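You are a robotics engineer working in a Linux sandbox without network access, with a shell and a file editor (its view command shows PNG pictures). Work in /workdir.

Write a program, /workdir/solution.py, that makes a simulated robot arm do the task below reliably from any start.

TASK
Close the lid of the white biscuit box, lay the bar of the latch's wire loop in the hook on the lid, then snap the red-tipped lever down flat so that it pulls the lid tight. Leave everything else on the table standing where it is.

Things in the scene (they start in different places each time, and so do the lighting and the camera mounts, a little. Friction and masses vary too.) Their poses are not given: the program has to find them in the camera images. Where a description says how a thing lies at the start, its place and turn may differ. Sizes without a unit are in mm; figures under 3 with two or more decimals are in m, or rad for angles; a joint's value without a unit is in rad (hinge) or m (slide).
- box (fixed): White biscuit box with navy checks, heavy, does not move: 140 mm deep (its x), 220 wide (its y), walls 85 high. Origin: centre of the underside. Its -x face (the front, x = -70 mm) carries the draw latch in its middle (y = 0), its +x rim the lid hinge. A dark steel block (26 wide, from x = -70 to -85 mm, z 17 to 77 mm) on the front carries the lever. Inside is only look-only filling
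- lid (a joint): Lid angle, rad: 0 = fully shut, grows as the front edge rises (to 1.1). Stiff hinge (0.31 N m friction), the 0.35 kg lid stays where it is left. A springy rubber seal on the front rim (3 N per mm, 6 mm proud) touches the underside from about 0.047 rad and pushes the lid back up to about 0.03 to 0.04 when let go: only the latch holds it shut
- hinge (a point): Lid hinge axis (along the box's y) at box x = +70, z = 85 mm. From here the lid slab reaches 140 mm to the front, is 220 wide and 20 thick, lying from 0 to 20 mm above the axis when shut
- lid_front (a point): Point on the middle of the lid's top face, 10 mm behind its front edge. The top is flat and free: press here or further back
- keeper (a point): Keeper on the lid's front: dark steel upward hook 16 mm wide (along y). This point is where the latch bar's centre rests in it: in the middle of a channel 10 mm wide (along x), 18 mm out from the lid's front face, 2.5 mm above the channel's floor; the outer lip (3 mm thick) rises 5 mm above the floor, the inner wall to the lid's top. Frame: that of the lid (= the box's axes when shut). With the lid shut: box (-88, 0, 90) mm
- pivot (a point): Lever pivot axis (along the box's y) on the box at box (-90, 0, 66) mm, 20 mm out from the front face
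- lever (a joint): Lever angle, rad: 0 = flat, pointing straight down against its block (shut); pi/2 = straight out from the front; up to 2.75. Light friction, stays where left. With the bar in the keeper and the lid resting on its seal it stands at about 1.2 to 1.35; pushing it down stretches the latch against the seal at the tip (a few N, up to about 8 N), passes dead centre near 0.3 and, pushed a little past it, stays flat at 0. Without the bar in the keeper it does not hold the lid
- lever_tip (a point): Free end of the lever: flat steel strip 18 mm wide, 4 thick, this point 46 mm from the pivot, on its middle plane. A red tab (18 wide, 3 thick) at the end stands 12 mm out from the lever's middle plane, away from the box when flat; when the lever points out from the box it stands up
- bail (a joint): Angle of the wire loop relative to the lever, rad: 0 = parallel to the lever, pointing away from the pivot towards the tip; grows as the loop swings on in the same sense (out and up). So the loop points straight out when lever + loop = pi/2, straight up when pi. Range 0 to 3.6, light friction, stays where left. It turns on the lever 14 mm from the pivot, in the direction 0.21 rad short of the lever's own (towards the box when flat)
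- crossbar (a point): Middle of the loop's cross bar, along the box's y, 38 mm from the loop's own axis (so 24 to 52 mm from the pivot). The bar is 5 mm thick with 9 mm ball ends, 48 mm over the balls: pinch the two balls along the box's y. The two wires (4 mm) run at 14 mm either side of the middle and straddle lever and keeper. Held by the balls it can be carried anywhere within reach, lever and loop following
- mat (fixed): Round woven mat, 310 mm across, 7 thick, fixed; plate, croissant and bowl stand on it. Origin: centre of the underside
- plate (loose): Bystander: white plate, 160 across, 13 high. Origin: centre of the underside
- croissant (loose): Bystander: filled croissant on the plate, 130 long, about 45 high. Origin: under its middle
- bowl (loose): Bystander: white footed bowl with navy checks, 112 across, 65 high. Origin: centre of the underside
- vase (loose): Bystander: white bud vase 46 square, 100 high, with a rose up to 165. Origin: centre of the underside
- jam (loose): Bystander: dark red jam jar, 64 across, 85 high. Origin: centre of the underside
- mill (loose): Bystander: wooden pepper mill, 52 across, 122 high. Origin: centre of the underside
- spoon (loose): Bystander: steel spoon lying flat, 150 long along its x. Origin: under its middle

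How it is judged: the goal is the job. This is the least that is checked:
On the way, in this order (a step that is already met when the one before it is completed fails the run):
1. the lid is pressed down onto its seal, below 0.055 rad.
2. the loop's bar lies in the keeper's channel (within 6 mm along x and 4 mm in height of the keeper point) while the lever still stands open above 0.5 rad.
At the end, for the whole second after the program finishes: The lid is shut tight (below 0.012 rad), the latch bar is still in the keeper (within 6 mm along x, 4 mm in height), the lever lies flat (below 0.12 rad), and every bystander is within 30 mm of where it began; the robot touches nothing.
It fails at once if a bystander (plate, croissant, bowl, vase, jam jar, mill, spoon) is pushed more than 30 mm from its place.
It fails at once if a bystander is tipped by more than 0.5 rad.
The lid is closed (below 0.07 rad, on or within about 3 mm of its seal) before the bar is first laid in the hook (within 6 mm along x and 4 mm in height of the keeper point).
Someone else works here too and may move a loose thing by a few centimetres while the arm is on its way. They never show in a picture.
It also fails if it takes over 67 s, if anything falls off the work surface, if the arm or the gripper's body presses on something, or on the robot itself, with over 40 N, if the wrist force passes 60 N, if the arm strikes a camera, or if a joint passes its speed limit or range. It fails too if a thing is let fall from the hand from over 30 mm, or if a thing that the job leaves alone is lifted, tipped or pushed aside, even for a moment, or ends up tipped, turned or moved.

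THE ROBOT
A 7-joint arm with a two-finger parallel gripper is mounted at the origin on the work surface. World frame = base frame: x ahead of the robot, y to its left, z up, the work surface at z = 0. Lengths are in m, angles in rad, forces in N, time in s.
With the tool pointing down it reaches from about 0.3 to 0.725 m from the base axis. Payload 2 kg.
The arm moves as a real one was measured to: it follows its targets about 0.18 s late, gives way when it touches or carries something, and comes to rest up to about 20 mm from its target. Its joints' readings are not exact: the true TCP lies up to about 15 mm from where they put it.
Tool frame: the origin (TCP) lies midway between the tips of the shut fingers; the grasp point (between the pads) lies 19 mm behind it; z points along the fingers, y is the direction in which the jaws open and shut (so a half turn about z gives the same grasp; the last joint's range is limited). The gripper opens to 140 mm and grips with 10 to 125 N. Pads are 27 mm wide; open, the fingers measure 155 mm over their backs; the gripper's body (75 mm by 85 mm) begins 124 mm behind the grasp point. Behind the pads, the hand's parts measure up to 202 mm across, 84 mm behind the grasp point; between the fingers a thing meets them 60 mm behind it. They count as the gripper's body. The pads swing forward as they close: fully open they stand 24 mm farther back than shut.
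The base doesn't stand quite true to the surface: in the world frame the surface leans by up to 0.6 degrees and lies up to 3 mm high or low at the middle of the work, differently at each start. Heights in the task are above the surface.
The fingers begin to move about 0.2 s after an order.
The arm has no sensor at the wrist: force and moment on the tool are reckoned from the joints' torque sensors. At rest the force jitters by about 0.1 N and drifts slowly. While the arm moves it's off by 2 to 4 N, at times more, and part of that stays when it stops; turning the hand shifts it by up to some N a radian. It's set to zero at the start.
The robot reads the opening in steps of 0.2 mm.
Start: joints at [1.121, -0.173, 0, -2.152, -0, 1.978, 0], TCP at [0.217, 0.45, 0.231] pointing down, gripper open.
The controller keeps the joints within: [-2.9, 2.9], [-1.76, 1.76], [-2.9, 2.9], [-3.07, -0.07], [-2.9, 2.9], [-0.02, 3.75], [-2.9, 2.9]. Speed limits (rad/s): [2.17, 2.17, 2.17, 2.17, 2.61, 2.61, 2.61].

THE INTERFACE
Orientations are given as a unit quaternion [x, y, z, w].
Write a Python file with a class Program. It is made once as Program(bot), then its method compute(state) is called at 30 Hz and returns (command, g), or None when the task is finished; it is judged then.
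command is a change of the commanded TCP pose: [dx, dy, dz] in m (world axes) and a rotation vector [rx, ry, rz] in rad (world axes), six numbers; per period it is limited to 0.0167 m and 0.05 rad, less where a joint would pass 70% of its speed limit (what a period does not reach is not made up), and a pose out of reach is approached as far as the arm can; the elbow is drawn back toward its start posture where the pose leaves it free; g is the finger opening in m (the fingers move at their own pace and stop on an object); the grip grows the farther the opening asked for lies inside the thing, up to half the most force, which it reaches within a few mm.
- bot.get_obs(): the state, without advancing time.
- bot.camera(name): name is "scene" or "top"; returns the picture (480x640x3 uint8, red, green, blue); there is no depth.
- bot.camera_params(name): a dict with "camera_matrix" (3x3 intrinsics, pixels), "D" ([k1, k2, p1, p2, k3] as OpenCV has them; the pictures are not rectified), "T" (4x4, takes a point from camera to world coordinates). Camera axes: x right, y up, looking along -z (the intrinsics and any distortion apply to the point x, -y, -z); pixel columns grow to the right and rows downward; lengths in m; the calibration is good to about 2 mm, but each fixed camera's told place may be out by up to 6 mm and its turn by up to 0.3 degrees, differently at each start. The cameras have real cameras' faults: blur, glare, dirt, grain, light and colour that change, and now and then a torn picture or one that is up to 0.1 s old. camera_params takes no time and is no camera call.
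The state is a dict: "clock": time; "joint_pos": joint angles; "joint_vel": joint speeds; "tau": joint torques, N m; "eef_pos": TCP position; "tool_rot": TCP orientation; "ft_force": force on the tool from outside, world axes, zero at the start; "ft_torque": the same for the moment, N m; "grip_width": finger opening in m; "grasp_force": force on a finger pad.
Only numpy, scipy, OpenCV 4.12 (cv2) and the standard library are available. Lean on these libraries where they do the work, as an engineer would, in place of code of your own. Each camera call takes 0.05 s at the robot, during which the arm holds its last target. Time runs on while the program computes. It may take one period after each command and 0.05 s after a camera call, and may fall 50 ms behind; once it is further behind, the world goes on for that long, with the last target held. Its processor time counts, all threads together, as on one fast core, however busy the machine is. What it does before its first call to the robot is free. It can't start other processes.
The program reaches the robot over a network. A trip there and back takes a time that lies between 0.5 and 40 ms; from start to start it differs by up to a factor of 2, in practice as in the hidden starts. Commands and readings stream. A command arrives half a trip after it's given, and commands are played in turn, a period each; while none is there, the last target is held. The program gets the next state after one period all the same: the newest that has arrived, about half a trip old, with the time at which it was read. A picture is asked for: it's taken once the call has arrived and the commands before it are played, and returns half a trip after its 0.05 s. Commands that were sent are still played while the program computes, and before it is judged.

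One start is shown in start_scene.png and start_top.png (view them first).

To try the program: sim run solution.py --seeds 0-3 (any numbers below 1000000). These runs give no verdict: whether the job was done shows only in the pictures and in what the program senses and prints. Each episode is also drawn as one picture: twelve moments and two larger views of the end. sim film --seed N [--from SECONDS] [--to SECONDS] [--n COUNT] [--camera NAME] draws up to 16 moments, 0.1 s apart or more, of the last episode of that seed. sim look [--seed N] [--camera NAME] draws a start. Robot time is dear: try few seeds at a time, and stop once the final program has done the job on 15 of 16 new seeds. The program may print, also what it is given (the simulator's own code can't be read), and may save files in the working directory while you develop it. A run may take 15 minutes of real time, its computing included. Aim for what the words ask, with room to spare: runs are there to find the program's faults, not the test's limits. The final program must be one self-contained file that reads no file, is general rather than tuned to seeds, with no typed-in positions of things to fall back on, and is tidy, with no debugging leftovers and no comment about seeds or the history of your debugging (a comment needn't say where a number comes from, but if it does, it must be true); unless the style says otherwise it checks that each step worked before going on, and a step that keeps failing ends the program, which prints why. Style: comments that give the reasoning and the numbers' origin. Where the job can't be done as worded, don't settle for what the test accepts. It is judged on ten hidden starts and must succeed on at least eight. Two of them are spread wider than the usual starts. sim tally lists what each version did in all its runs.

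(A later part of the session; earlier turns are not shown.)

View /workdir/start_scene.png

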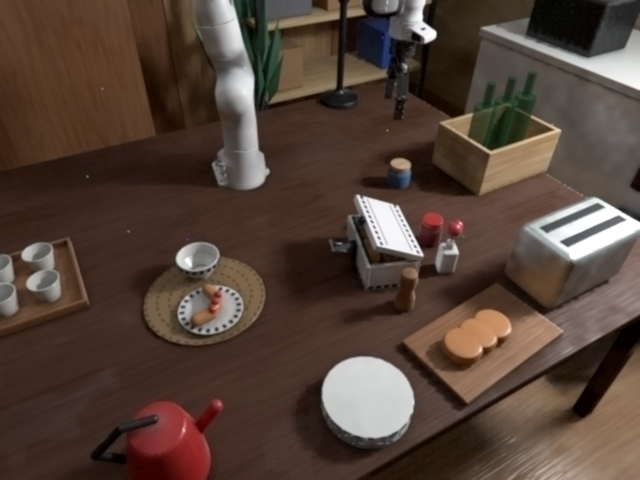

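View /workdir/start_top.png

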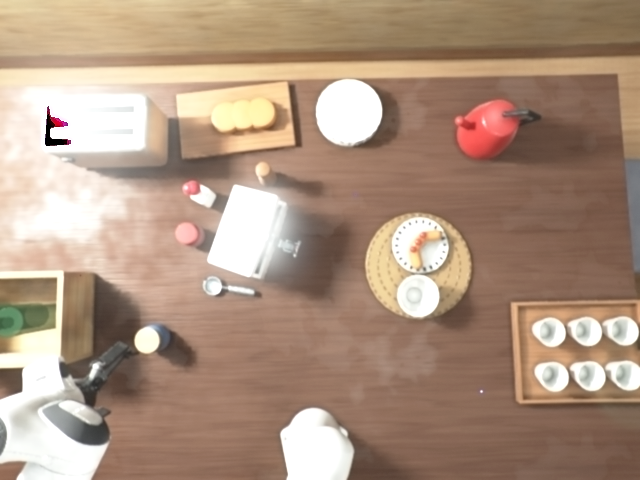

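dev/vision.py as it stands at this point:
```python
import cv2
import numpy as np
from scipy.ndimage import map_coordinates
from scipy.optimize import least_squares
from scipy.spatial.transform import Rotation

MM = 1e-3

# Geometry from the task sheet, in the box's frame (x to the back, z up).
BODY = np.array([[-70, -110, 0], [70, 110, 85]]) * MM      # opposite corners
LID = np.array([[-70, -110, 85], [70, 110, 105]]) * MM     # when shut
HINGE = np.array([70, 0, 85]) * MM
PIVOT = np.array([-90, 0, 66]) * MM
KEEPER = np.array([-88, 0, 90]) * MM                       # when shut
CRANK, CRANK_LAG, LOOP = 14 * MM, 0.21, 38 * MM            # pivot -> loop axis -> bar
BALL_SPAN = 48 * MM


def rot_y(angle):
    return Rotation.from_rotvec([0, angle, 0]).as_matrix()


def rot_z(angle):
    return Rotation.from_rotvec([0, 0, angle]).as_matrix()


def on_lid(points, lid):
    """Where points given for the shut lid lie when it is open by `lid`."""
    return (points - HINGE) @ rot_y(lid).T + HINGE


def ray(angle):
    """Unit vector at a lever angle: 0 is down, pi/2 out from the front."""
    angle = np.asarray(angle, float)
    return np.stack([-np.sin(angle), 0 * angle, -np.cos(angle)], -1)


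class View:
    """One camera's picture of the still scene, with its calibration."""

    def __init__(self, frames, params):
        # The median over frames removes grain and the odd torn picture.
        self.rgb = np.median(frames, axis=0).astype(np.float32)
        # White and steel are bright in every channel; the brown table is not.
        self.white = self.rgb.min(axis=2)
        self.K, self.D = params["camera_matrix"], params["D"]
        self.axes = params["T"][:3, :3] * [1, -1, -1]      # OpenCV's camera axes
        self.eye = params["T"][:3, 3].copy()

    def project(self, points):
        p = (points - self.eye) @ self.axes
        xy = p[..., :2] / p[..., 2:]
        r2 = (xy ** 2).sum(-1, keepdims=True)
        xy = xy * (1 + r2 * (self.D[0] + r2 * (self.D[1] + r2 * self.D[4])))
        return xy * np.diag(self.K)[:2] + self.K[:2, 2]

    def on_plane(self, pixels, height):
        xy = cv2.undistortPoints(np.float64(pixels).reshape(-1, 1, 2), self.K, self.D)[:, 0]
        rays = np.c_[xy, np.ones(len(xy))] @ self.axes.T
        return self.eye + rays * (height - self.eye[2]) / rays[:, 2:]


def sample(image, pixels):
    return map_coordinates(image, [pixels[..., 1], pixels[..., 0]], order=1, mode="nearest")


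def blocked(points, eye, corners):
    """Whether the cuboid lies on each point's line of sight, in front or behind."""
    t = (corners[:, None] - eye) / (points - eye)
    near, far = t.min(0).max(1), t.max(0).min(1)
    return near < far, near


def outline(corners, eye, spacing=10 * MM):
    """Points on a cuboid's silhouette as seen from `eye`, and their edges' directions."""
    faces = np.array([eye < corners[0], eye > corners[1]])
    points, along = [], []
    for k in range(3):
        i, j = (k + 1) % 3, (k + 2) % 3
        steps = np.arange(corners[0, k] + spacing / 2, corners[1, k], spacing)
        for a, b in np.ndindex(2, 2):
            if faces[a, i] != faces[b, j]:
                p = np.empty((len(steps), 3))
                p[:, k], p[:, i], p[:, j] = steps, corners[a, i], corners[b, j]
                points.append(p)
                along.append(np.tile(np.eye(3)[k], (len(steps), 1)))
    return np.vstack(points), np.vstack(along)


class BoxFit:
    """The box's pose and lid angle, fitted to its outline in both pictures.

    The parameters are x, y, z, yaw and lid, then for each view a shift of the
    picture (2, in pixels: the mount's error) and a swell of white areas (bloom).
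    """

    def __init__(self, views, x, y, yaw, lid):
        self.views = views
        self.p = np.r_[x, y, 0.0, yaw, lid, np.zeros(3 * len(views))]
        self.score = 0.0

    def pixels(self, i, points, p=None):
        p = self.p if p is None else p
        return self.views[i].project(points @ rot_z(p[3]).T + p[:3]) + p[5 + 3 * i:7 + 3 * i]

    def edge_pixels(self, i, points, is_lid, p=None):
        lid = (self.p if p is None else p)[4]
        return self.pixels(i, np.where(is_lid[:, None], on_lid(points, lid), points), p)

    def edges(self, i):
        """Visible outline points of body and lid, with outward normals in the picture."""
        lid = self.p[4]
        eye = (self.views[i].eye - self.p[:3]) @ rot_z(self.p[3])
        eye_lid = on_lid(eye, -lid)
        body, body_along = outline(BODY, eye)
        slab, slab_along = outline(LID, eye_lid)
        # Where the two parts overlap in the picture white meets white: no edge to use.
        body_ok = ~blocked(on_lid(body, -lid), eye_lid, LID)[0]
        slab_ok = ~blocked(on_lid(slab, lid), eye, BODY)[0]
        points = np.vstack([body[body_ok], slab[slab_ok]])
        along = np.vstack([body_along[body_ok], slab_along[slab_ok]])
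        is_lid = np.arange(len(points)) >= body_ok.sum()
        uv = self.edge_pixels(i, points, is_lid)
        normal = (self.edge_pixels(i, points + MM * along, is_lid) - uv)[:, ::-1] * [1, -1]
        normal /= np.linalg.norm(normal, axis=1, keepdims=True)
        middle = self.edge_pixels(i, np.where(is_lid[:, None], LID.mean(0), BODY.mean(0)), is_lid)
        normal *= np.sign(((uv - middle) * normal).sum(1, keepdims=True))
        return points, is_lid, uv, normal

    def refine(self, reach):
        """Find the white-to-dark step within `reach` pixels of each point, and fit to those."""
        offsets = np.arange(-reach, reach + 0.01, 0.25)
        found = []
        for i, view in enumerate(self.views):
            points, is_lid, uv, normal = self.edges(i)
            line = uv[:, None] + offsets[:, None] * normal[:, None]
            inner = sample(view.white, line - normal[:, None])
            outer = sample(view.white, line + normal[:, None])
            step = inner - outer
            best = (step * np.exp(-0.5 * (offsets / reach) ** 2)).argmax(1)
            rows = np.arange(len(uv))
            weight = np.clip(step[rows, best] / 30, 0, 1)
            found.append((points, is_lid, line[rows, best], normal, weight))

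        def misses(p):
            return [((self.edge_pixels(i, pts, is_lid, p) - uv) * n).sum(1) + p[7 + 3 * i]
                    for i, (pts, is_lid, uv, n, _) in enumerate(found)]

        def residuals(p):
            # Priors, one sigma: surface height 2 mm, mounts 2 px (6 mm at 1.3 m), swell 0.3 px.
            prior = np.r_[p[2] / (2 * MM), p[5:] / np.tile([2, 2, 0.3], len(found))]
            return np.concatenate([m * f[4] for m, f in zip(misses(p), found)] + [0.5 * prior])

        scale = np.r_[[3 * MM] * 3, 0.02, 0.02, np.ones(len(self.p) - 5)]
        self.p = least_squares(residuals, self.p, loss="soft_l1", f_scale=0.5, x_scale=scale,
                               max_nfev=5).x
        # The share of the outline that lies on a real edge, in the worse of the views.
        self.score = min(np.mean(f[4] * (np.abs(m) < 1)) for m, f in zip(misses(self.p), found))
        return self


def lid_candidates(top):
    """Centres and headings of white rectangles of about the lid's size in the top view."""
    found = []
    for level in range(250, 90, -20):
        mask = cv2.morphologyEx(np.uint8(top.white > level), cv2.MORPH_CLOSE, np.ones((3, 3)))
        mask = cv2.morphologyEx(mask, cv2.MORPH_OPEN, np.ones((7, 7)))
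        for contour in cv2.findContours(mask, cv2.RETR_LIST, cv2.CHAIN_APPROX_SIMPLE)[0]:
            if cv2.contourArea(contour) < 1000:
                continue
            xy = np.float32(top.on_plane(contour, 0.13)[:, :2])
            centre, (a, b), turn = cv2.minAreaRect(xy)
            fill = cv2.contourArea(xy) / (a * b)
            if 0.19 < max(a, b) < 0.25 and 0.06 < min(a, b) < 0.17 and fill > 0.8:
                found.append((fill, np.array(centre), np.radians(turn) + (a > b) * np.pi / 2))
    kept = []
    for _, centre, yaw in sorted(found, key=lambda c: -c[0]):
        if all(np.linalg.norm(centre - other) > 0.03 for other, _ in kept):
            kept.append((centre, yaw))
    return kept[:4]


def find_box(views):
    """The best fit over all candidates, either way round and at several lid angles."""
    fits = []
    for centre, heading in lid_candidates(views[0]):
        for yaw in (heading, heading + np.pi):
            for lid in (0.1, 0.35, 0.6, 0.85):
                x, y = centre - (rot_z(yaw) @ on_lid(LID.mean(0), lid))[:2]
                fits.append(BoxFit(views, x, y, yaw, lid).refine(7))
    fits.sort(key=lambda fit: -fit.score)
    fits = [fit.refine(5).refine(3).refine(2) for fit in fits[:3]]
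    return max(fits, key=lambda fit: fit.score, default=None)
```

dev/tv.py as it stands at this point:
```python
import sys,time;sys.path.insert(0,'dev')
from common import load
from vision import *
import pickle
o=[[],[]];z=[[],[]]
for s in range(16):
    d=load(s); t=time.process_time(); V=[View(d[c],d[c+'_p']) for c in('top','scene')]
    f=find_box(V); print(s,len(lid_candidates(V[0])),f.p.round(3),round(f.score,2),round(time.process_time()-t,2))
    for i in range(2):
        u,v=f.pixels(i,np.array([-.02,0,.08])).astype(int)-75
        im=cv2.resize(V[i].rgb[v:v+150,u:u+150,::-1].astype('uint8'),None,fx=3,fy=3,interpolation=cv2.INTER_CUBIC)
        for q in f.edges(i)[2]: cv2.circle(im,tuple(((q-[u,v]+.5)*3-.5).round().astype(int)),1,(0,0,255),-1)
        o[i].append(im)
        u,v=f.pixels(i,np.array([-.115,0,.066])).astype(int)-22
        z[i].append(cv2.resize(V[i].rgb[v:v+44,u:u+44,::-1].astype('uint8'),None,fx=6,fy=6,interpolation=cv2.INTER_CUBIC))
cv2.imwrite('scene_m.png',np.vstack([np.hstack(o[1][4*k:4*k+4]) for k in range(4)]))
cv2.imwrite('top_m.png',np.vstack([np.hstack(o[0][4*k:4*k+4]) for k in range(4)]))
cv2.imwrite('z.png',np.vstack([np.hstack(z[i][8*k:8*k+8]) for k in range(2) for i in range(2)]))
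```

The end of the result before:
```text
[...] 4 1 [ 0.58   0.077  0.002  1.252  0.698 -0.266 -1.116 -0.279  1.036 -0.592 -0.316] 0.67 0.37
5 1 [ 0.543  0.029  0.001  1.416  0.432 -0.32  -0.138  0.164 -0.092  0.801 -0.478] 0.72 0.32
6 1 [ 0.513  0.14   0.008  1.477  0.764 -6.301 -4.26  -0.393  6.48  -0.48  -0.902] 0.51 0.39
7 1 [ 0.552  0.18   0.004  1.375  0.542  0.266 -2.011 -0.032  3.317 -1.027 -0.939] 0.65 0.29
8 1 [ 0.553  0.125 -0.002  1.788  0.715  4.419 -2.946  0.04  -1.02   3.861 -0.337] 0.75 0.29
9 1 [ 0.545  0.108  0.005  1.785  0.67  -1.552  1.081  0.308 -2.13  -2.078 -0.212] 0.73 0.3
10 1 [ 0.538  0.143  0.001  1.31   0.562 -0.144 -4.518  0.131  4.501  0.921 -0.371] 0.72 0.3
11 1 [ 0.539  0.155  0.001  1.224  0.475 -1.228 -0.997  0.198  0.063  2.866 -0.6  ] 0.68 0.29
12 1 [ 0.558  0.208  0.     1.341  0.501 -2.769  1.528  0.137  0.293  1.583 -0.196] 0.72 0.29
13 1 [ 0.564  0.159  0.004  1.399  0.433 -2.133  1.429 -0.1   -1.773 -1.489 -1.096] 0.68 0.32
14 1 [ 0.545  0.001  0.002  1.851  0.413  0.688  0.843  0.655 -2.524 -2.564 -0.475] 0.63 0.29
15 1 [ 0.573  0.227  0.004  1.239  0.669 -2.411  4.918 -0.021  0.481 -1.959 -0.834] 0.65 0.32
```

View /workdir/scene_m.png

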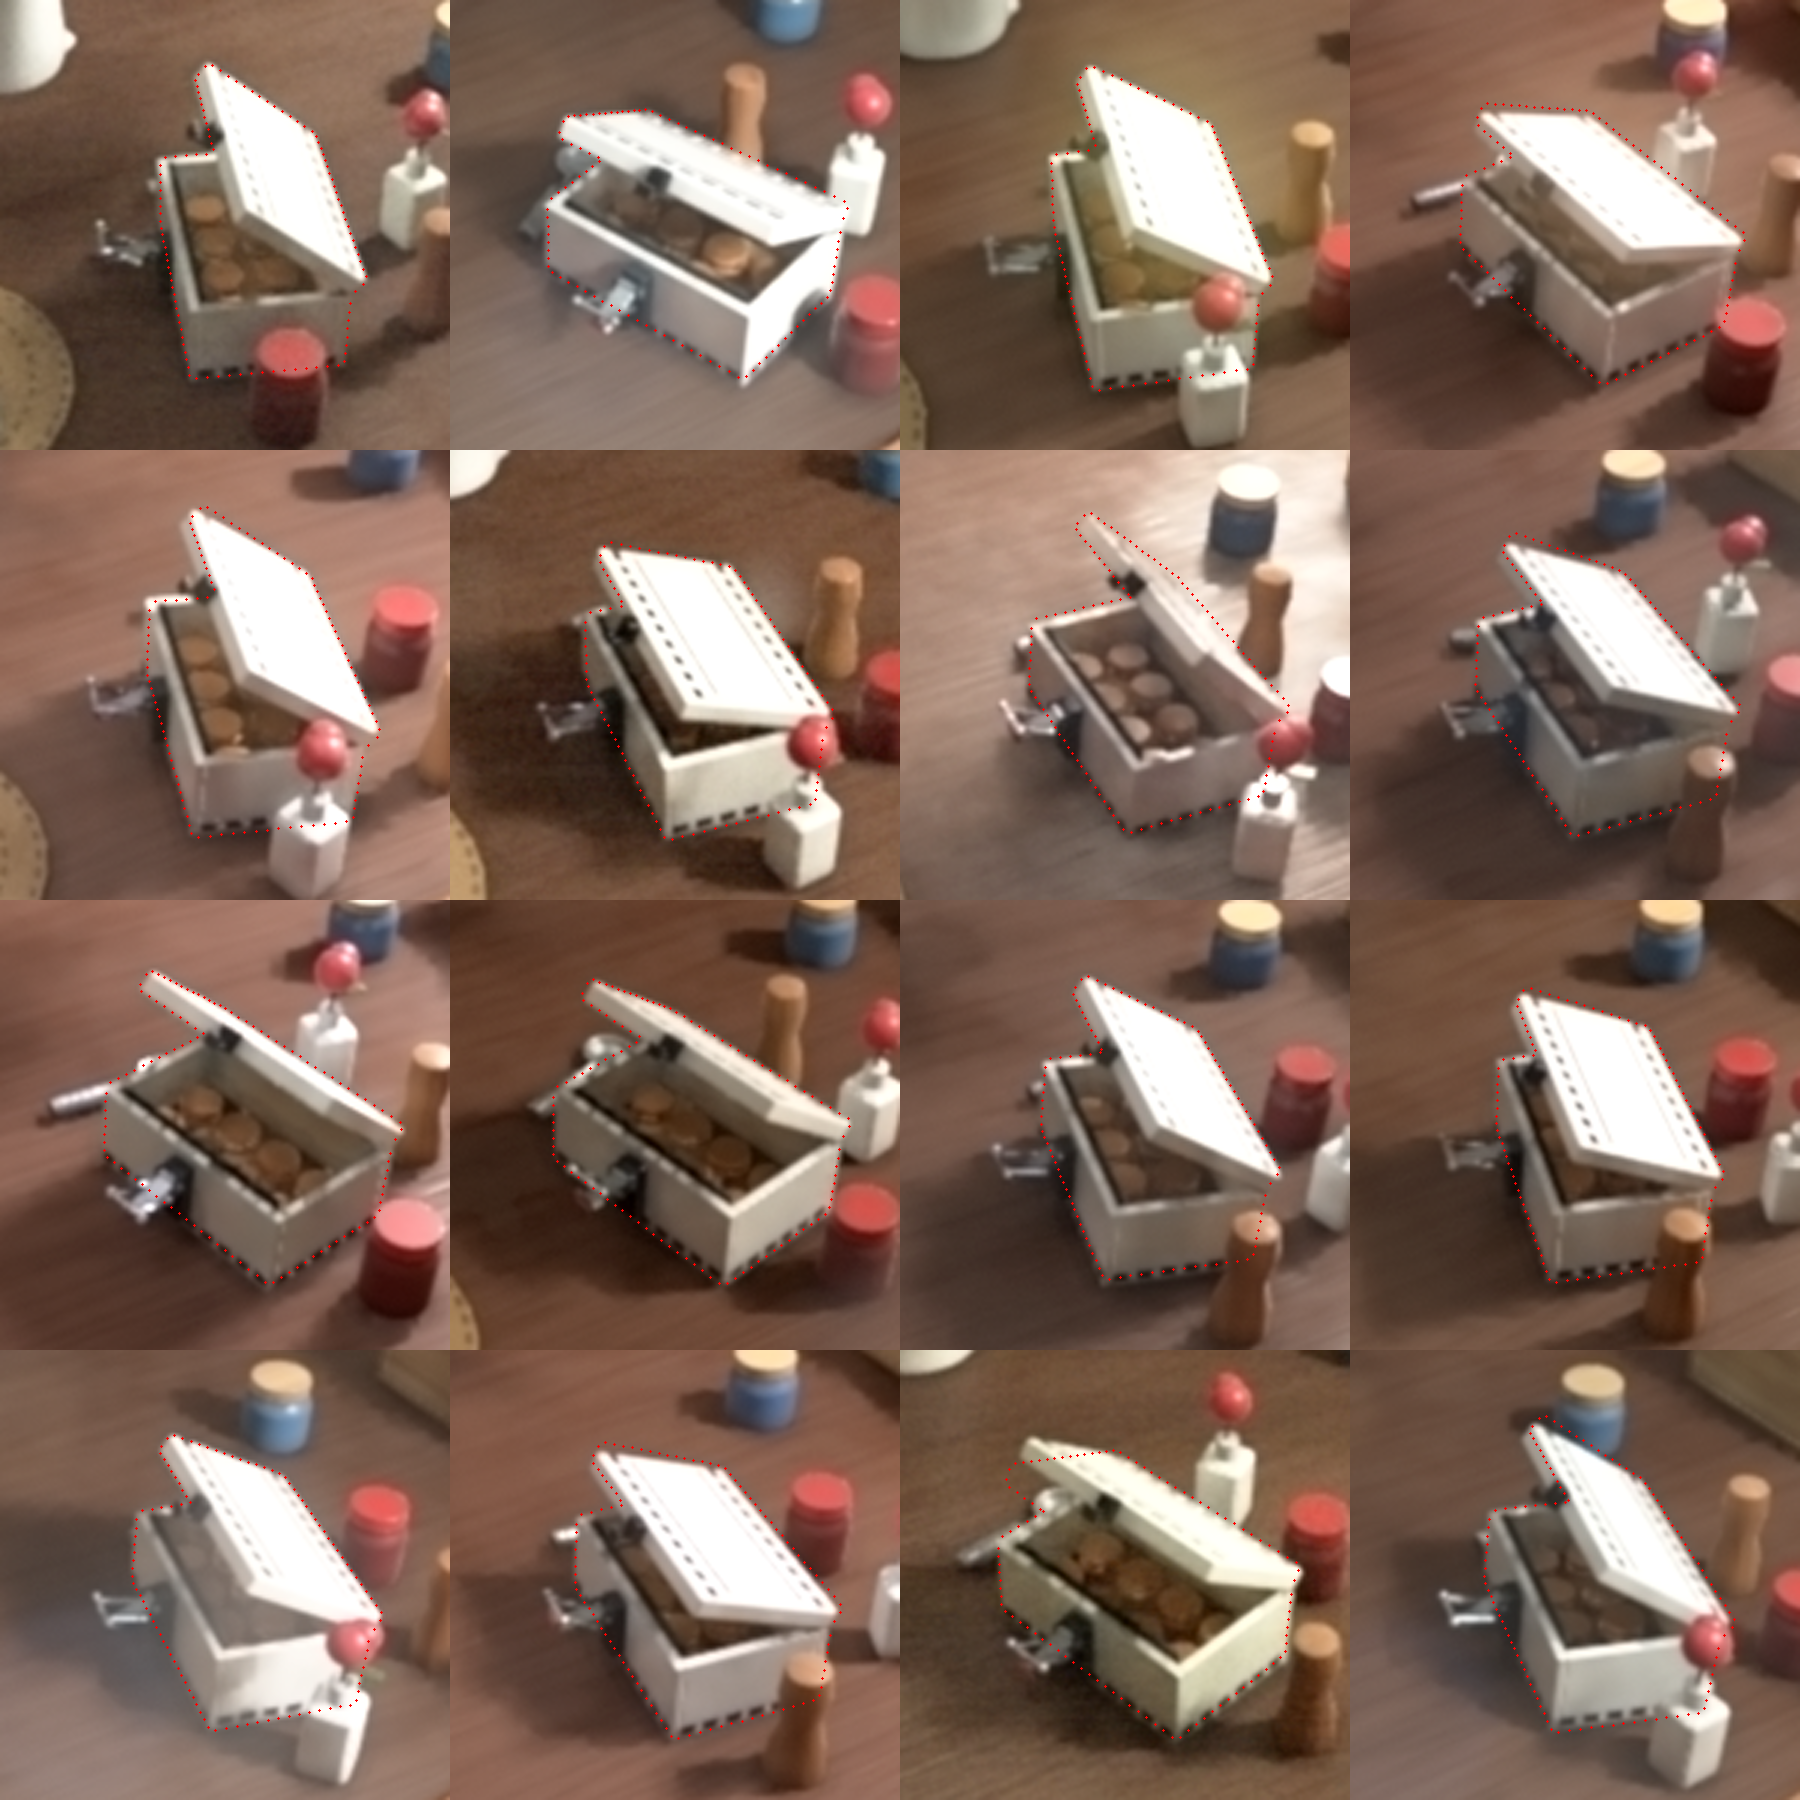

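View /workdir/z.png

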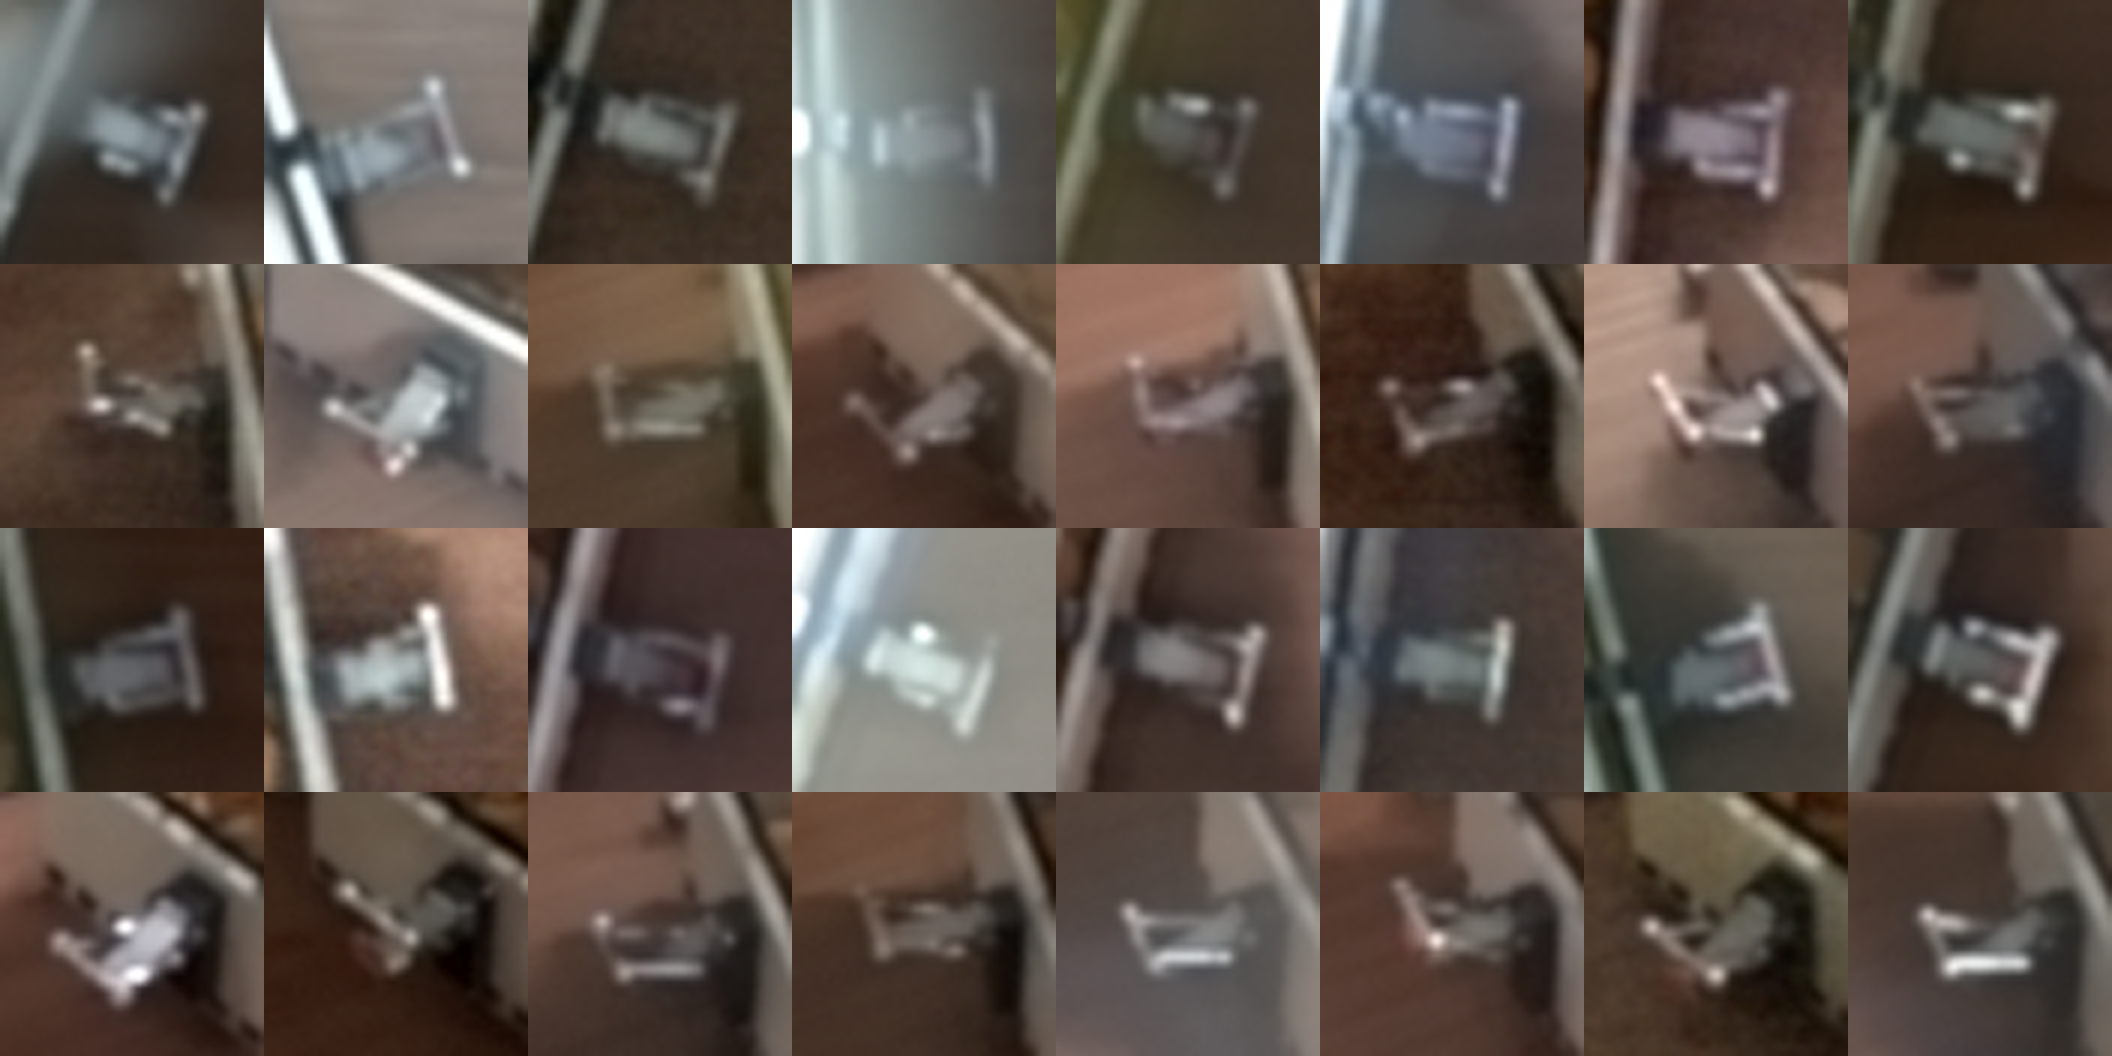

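```bash
cd /workdir; python3 - <<'E'
s=open('dev/vision.py').read()
s=s.replace('''        body, body_along = outline(BODY, eye)
''','''        # From overhead the walls are too foreshortened and shaded to show: the rim does.
        overhead = np.hypot(eye[0], eye[1]) < 0.4 * eye[2]
        body, body_along = outline(RIM if overhead else BODY, eye)
''')
s=s.replace('''        body_ok = ~blocked(on_lid(body, -lid), eye_lid, LID)[0]
        slab_ok = ~blocked(on_lid(slab, lid), eye, BODY)[0]
''','''        # The lid does stand out against the dark inside. The checks spoil the bottom edge.
        body_ok = ~blocked(on_lid(body, -lid), eye_lid, LID) & (body[:, 2] > 10 * MM)
        slab_ok = ~blocked(on_lid(slab, lid), eye, BODY) | blocked(on_lid(slab, lid), eye, MOUTH)
''')
s=s.replace('''    near, far = t.min(0).max(1), t.max(0).min(1)
    return near < far, near''','''    return t.min(0).max(1) < t.max(0).min(1)''')
s=s.replace('''LID = np''','''RIM = np.array([[-70, -110, 84], [70, 110, 85]]) * MM      # the body's top millimetre
MOUTH = RIM - np.array([[-14, -14, 0], [14, 14, 0]]) * MM  # well inside the walls
LID = np''',1)
s=s.replace("[0.5 * prior]","[prior]").replace("max_nfev=5","max_nfev=12")
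s=s.replace("fit.refine(5).refine(3).refine(2) for fit in fits[:3]","fit.refine(6).refine(4).refine(3).refine(2) for fit in fits[:4]")
s=s.replace("for lid in (0.1, 0.35, 0.6, 0.85)","for lid in np.arange(0.05, 1.1, 0.2)")
s+='''

def find_bar(box):
    """The cross bar's middle in the box's frame, its lever angle, and how clearly it shows.

    Every pair of lever and loop angles is tried. Bar, balls and wires are thin and
    brighter than what lies on either side; the pair that puts them on such ridges in
    both pictures wins.
    """
    lever, bail = (a.ravel() for a in np.meshgrid(np.arange(0, 2.76, 0.07), np.arange(0, 3.0, 0.03)))
    axis = PIVOT + CRANK * ray(lever - CRANK_LAG)
    bar = axis + LOOP * ray(lever + bail)
    free = bar[:, 0] < KEEPER[0] + 3 * MM          # the rest would lie inside the box
    lever, bail, axis, bar = lever[free], bail[free], axis[free], bar[free]
    across = np.array([0, MM, 0])
    score = 0
    for i, view in enumerate(box.views):
        # The logarithm makes a ridge in the shade count like one in the light.
        image = np.log(view.white + 30)

        def ridge(points, direction):
            uv = box.pixels(i, points)
            step = box.pixels(i, points[:, :1] + direction[..., None, :]) - uv[:, :1]
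            side = 2.2 * step[..., ::-1] * [1, -1] / np.linalg.norm(step, axis=-1, keepdims=True)
            flanks = np.array([sample(image, uv + side), sample(image, uv - side)])
            return np.clip(sample(image, uv) - (flanks.max(0) + flanks.mean(0)) / 2, -0.1, 0.3).mean(1)

        on_bar = bar[:, None] + np.array([-21, -18, -12, -6, 0, 6, 12, 18, 21])[:, None] * across
        score = score + ridge(on_bar, across)
        on_wire = axis[:, None] + np.linspace(0.2, 0.8, 4)[:, None] * (bar - axis)[:, None]
        for side in (-14, 14):
            score = score + 0.25 * ridge(on_wire + side * across, (bar - axis) / 38)
    best = score.argmax()
    rival = score[np.linalg.norm(bar - bar[best], axis=1) > 10 * MM].max()
    return bar[best], lever[best], bail[best], score[best], rival
'''
open('dev/vision.py','w').write(s)
s=open('dev/tv.py').read()
s=s.replace("f=find_box(V);","f=find_box(V); B=find_bar(f); print('   ',(B[0]*1e3).round(1),np.round(B[1:],2));")
s=s.replace("\ncv2.imwrite('scene_m","""
        for y in(-.0195,.0195): cv2.circle(z[i][-1],tuple(((f.pixels(i,B[0]+[0,y,0])-[u,v]+.5)*6-.5).round().astype(int)),2,(0,0,255),-1)
        for q in (PIVOT,PIVOT+.046*ray(B[1])): cv2.circle(z[i][-1],tuple(((f.pixels(i,q)-[u,v]+.5)*6-.5).round().astype(int)),2,(0,255,0),-1)
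cv2.imwrite('scene_m""")
s=s.replace("import pickle","np.set_printoptions(suppress=True,linewidth=200)")
open('dev/tv.py','w').write(s)
E
export OMP_NUM_THREADS=1 OPENBLAS_NUM_THREADS=1; python3 dev/tv.py
```

View /workdir/scene_m.png

View /workdir/z.png

```text
    [-134.9    0.    78.2] [1.26 0.84 0.66 0.45]
0 1 [ 0.483  0.061  0.001  1.212  0.812  6.654 -1.941  0.123 -4.561 -0.559 -0.126] 0.75 1.01
    [-135.3    0.    71.8] [1.05 0.93 0.44 0.32]
1 1 [ 0.581  0.114 -0.     1.908  0.498 -0.624  1.218  0.09  -0.653  2.189  0.171] 0.94 0.94
    [-139.5    0.    68.9] [1.33 0.48 0.58 0.47]
2 1 [ 0.499 -0.008  0.001  1.273  0.615  0.626 -1.18   0.29  -0.098 -1.671 -0.031] 0.93 0.96
    [-139.5    0.    68.9] [1.33 0.48 0.47 0.19]
3 1 [ 0.532  0.142  0.     1.642  0.412  1.246 -1.51   0.302  0.191  2.804  0.124] 0.78 1.04
    [-135.7    0.    70.7] [1.05 0.9  0.4  0.34]
4 1 [ 0.578  0.087  0.     1.262  0.731  4.276 -1.768 -0.016 -2.882 -0.392 -0.056] 0.75 0.96
    [-138.5    0.    67.6] [1.19 0.63 0.59 0.52]
5 1 [ 0.55   0.029  0.     1.415  0.465 -0.203  2.661  0.256 -0.889  0.571 -0.132] 0.73 1.0
    [-135.     0.    64.4] [0.84 0.99 0.67 0.44]
6 1 [ 0.524  0.156  0.001  1.49   0.819  0.232 -0.038  0.176 -0.931 -4.674 -1.681] 0.58 0.92
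    [-139.4    0.    66.6] [1.26 0.51 0.6  0.42]
7 1 [ 0.547  0.193  0.     1.376  0.573  5.196 -3.571  0.053 -0.164  0.398 -0.541] 0.7 0.61
    [-139.4    0.    66.6] [1.26 0.51 0.63 0.27]
8 1 [ 0.543  0.129 -0.     1.791  0.807  5.966 -5.949 -0.131 -1.334  9.526  1.512] 0.69 0.66
    [-130.6    0.    88.1] [1.47 0.87 0.68 0.36]
9 1 [ 0.537  0.112  0.     1.781  0.696  0.022 -1.673  0.571 -1.414 -0.374  0.273] 0.85 0.68
    [-137.     0.    57.5] [0.91 0.72 0.61 0.41]
10 1 [ 0.549  0.151  0.001  1.315  0.674  3.322 -0.436  0.202 -0.203  0.225 -0.405] 0.68 0.63
    [-139.6    0.    65.4] [1.26 0.48 0.35 0.31]
11 1 [ 0.541  0.158  0.     1.231  0.451  0.706 -0.001  0.727 -0.965  1.125 -1.308] 0.89 0.59
    [-139.2    0.    77.3] [1.61 0.33 0.5  0.39]
12 1 [ 0.558  0.213 -0.     1.337  0.625 -0.225  1.472  0.078 -0.3    4.898  0.092] 0.64 0.66
    [-134.2    0.    90.5] [1.89 0.33 0.62 0.47]
13 1 [ 0.559  0.162 -0.     1.394  0.521 -0.216 -0.203  0.165 -1.496  1.807  0.213] 0.7 0.75
    [-135.2    0.    76.1] [1.19 0.87 0.75 0.43]
14 1 [ 0.539 -0.002  0.     1.854  0.654  0.49  -1.278  0.164 -0.344  0.111  0.172] 0.88 0.59
    [-137.2    0.    66.4] [1.05 0.78 0.77 0.54]
15 1 [0.561 0.234 0.    1.234 0.613 0.411 0.446 0.294 0.124 0.31  0.156] 0.88 0.65
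```

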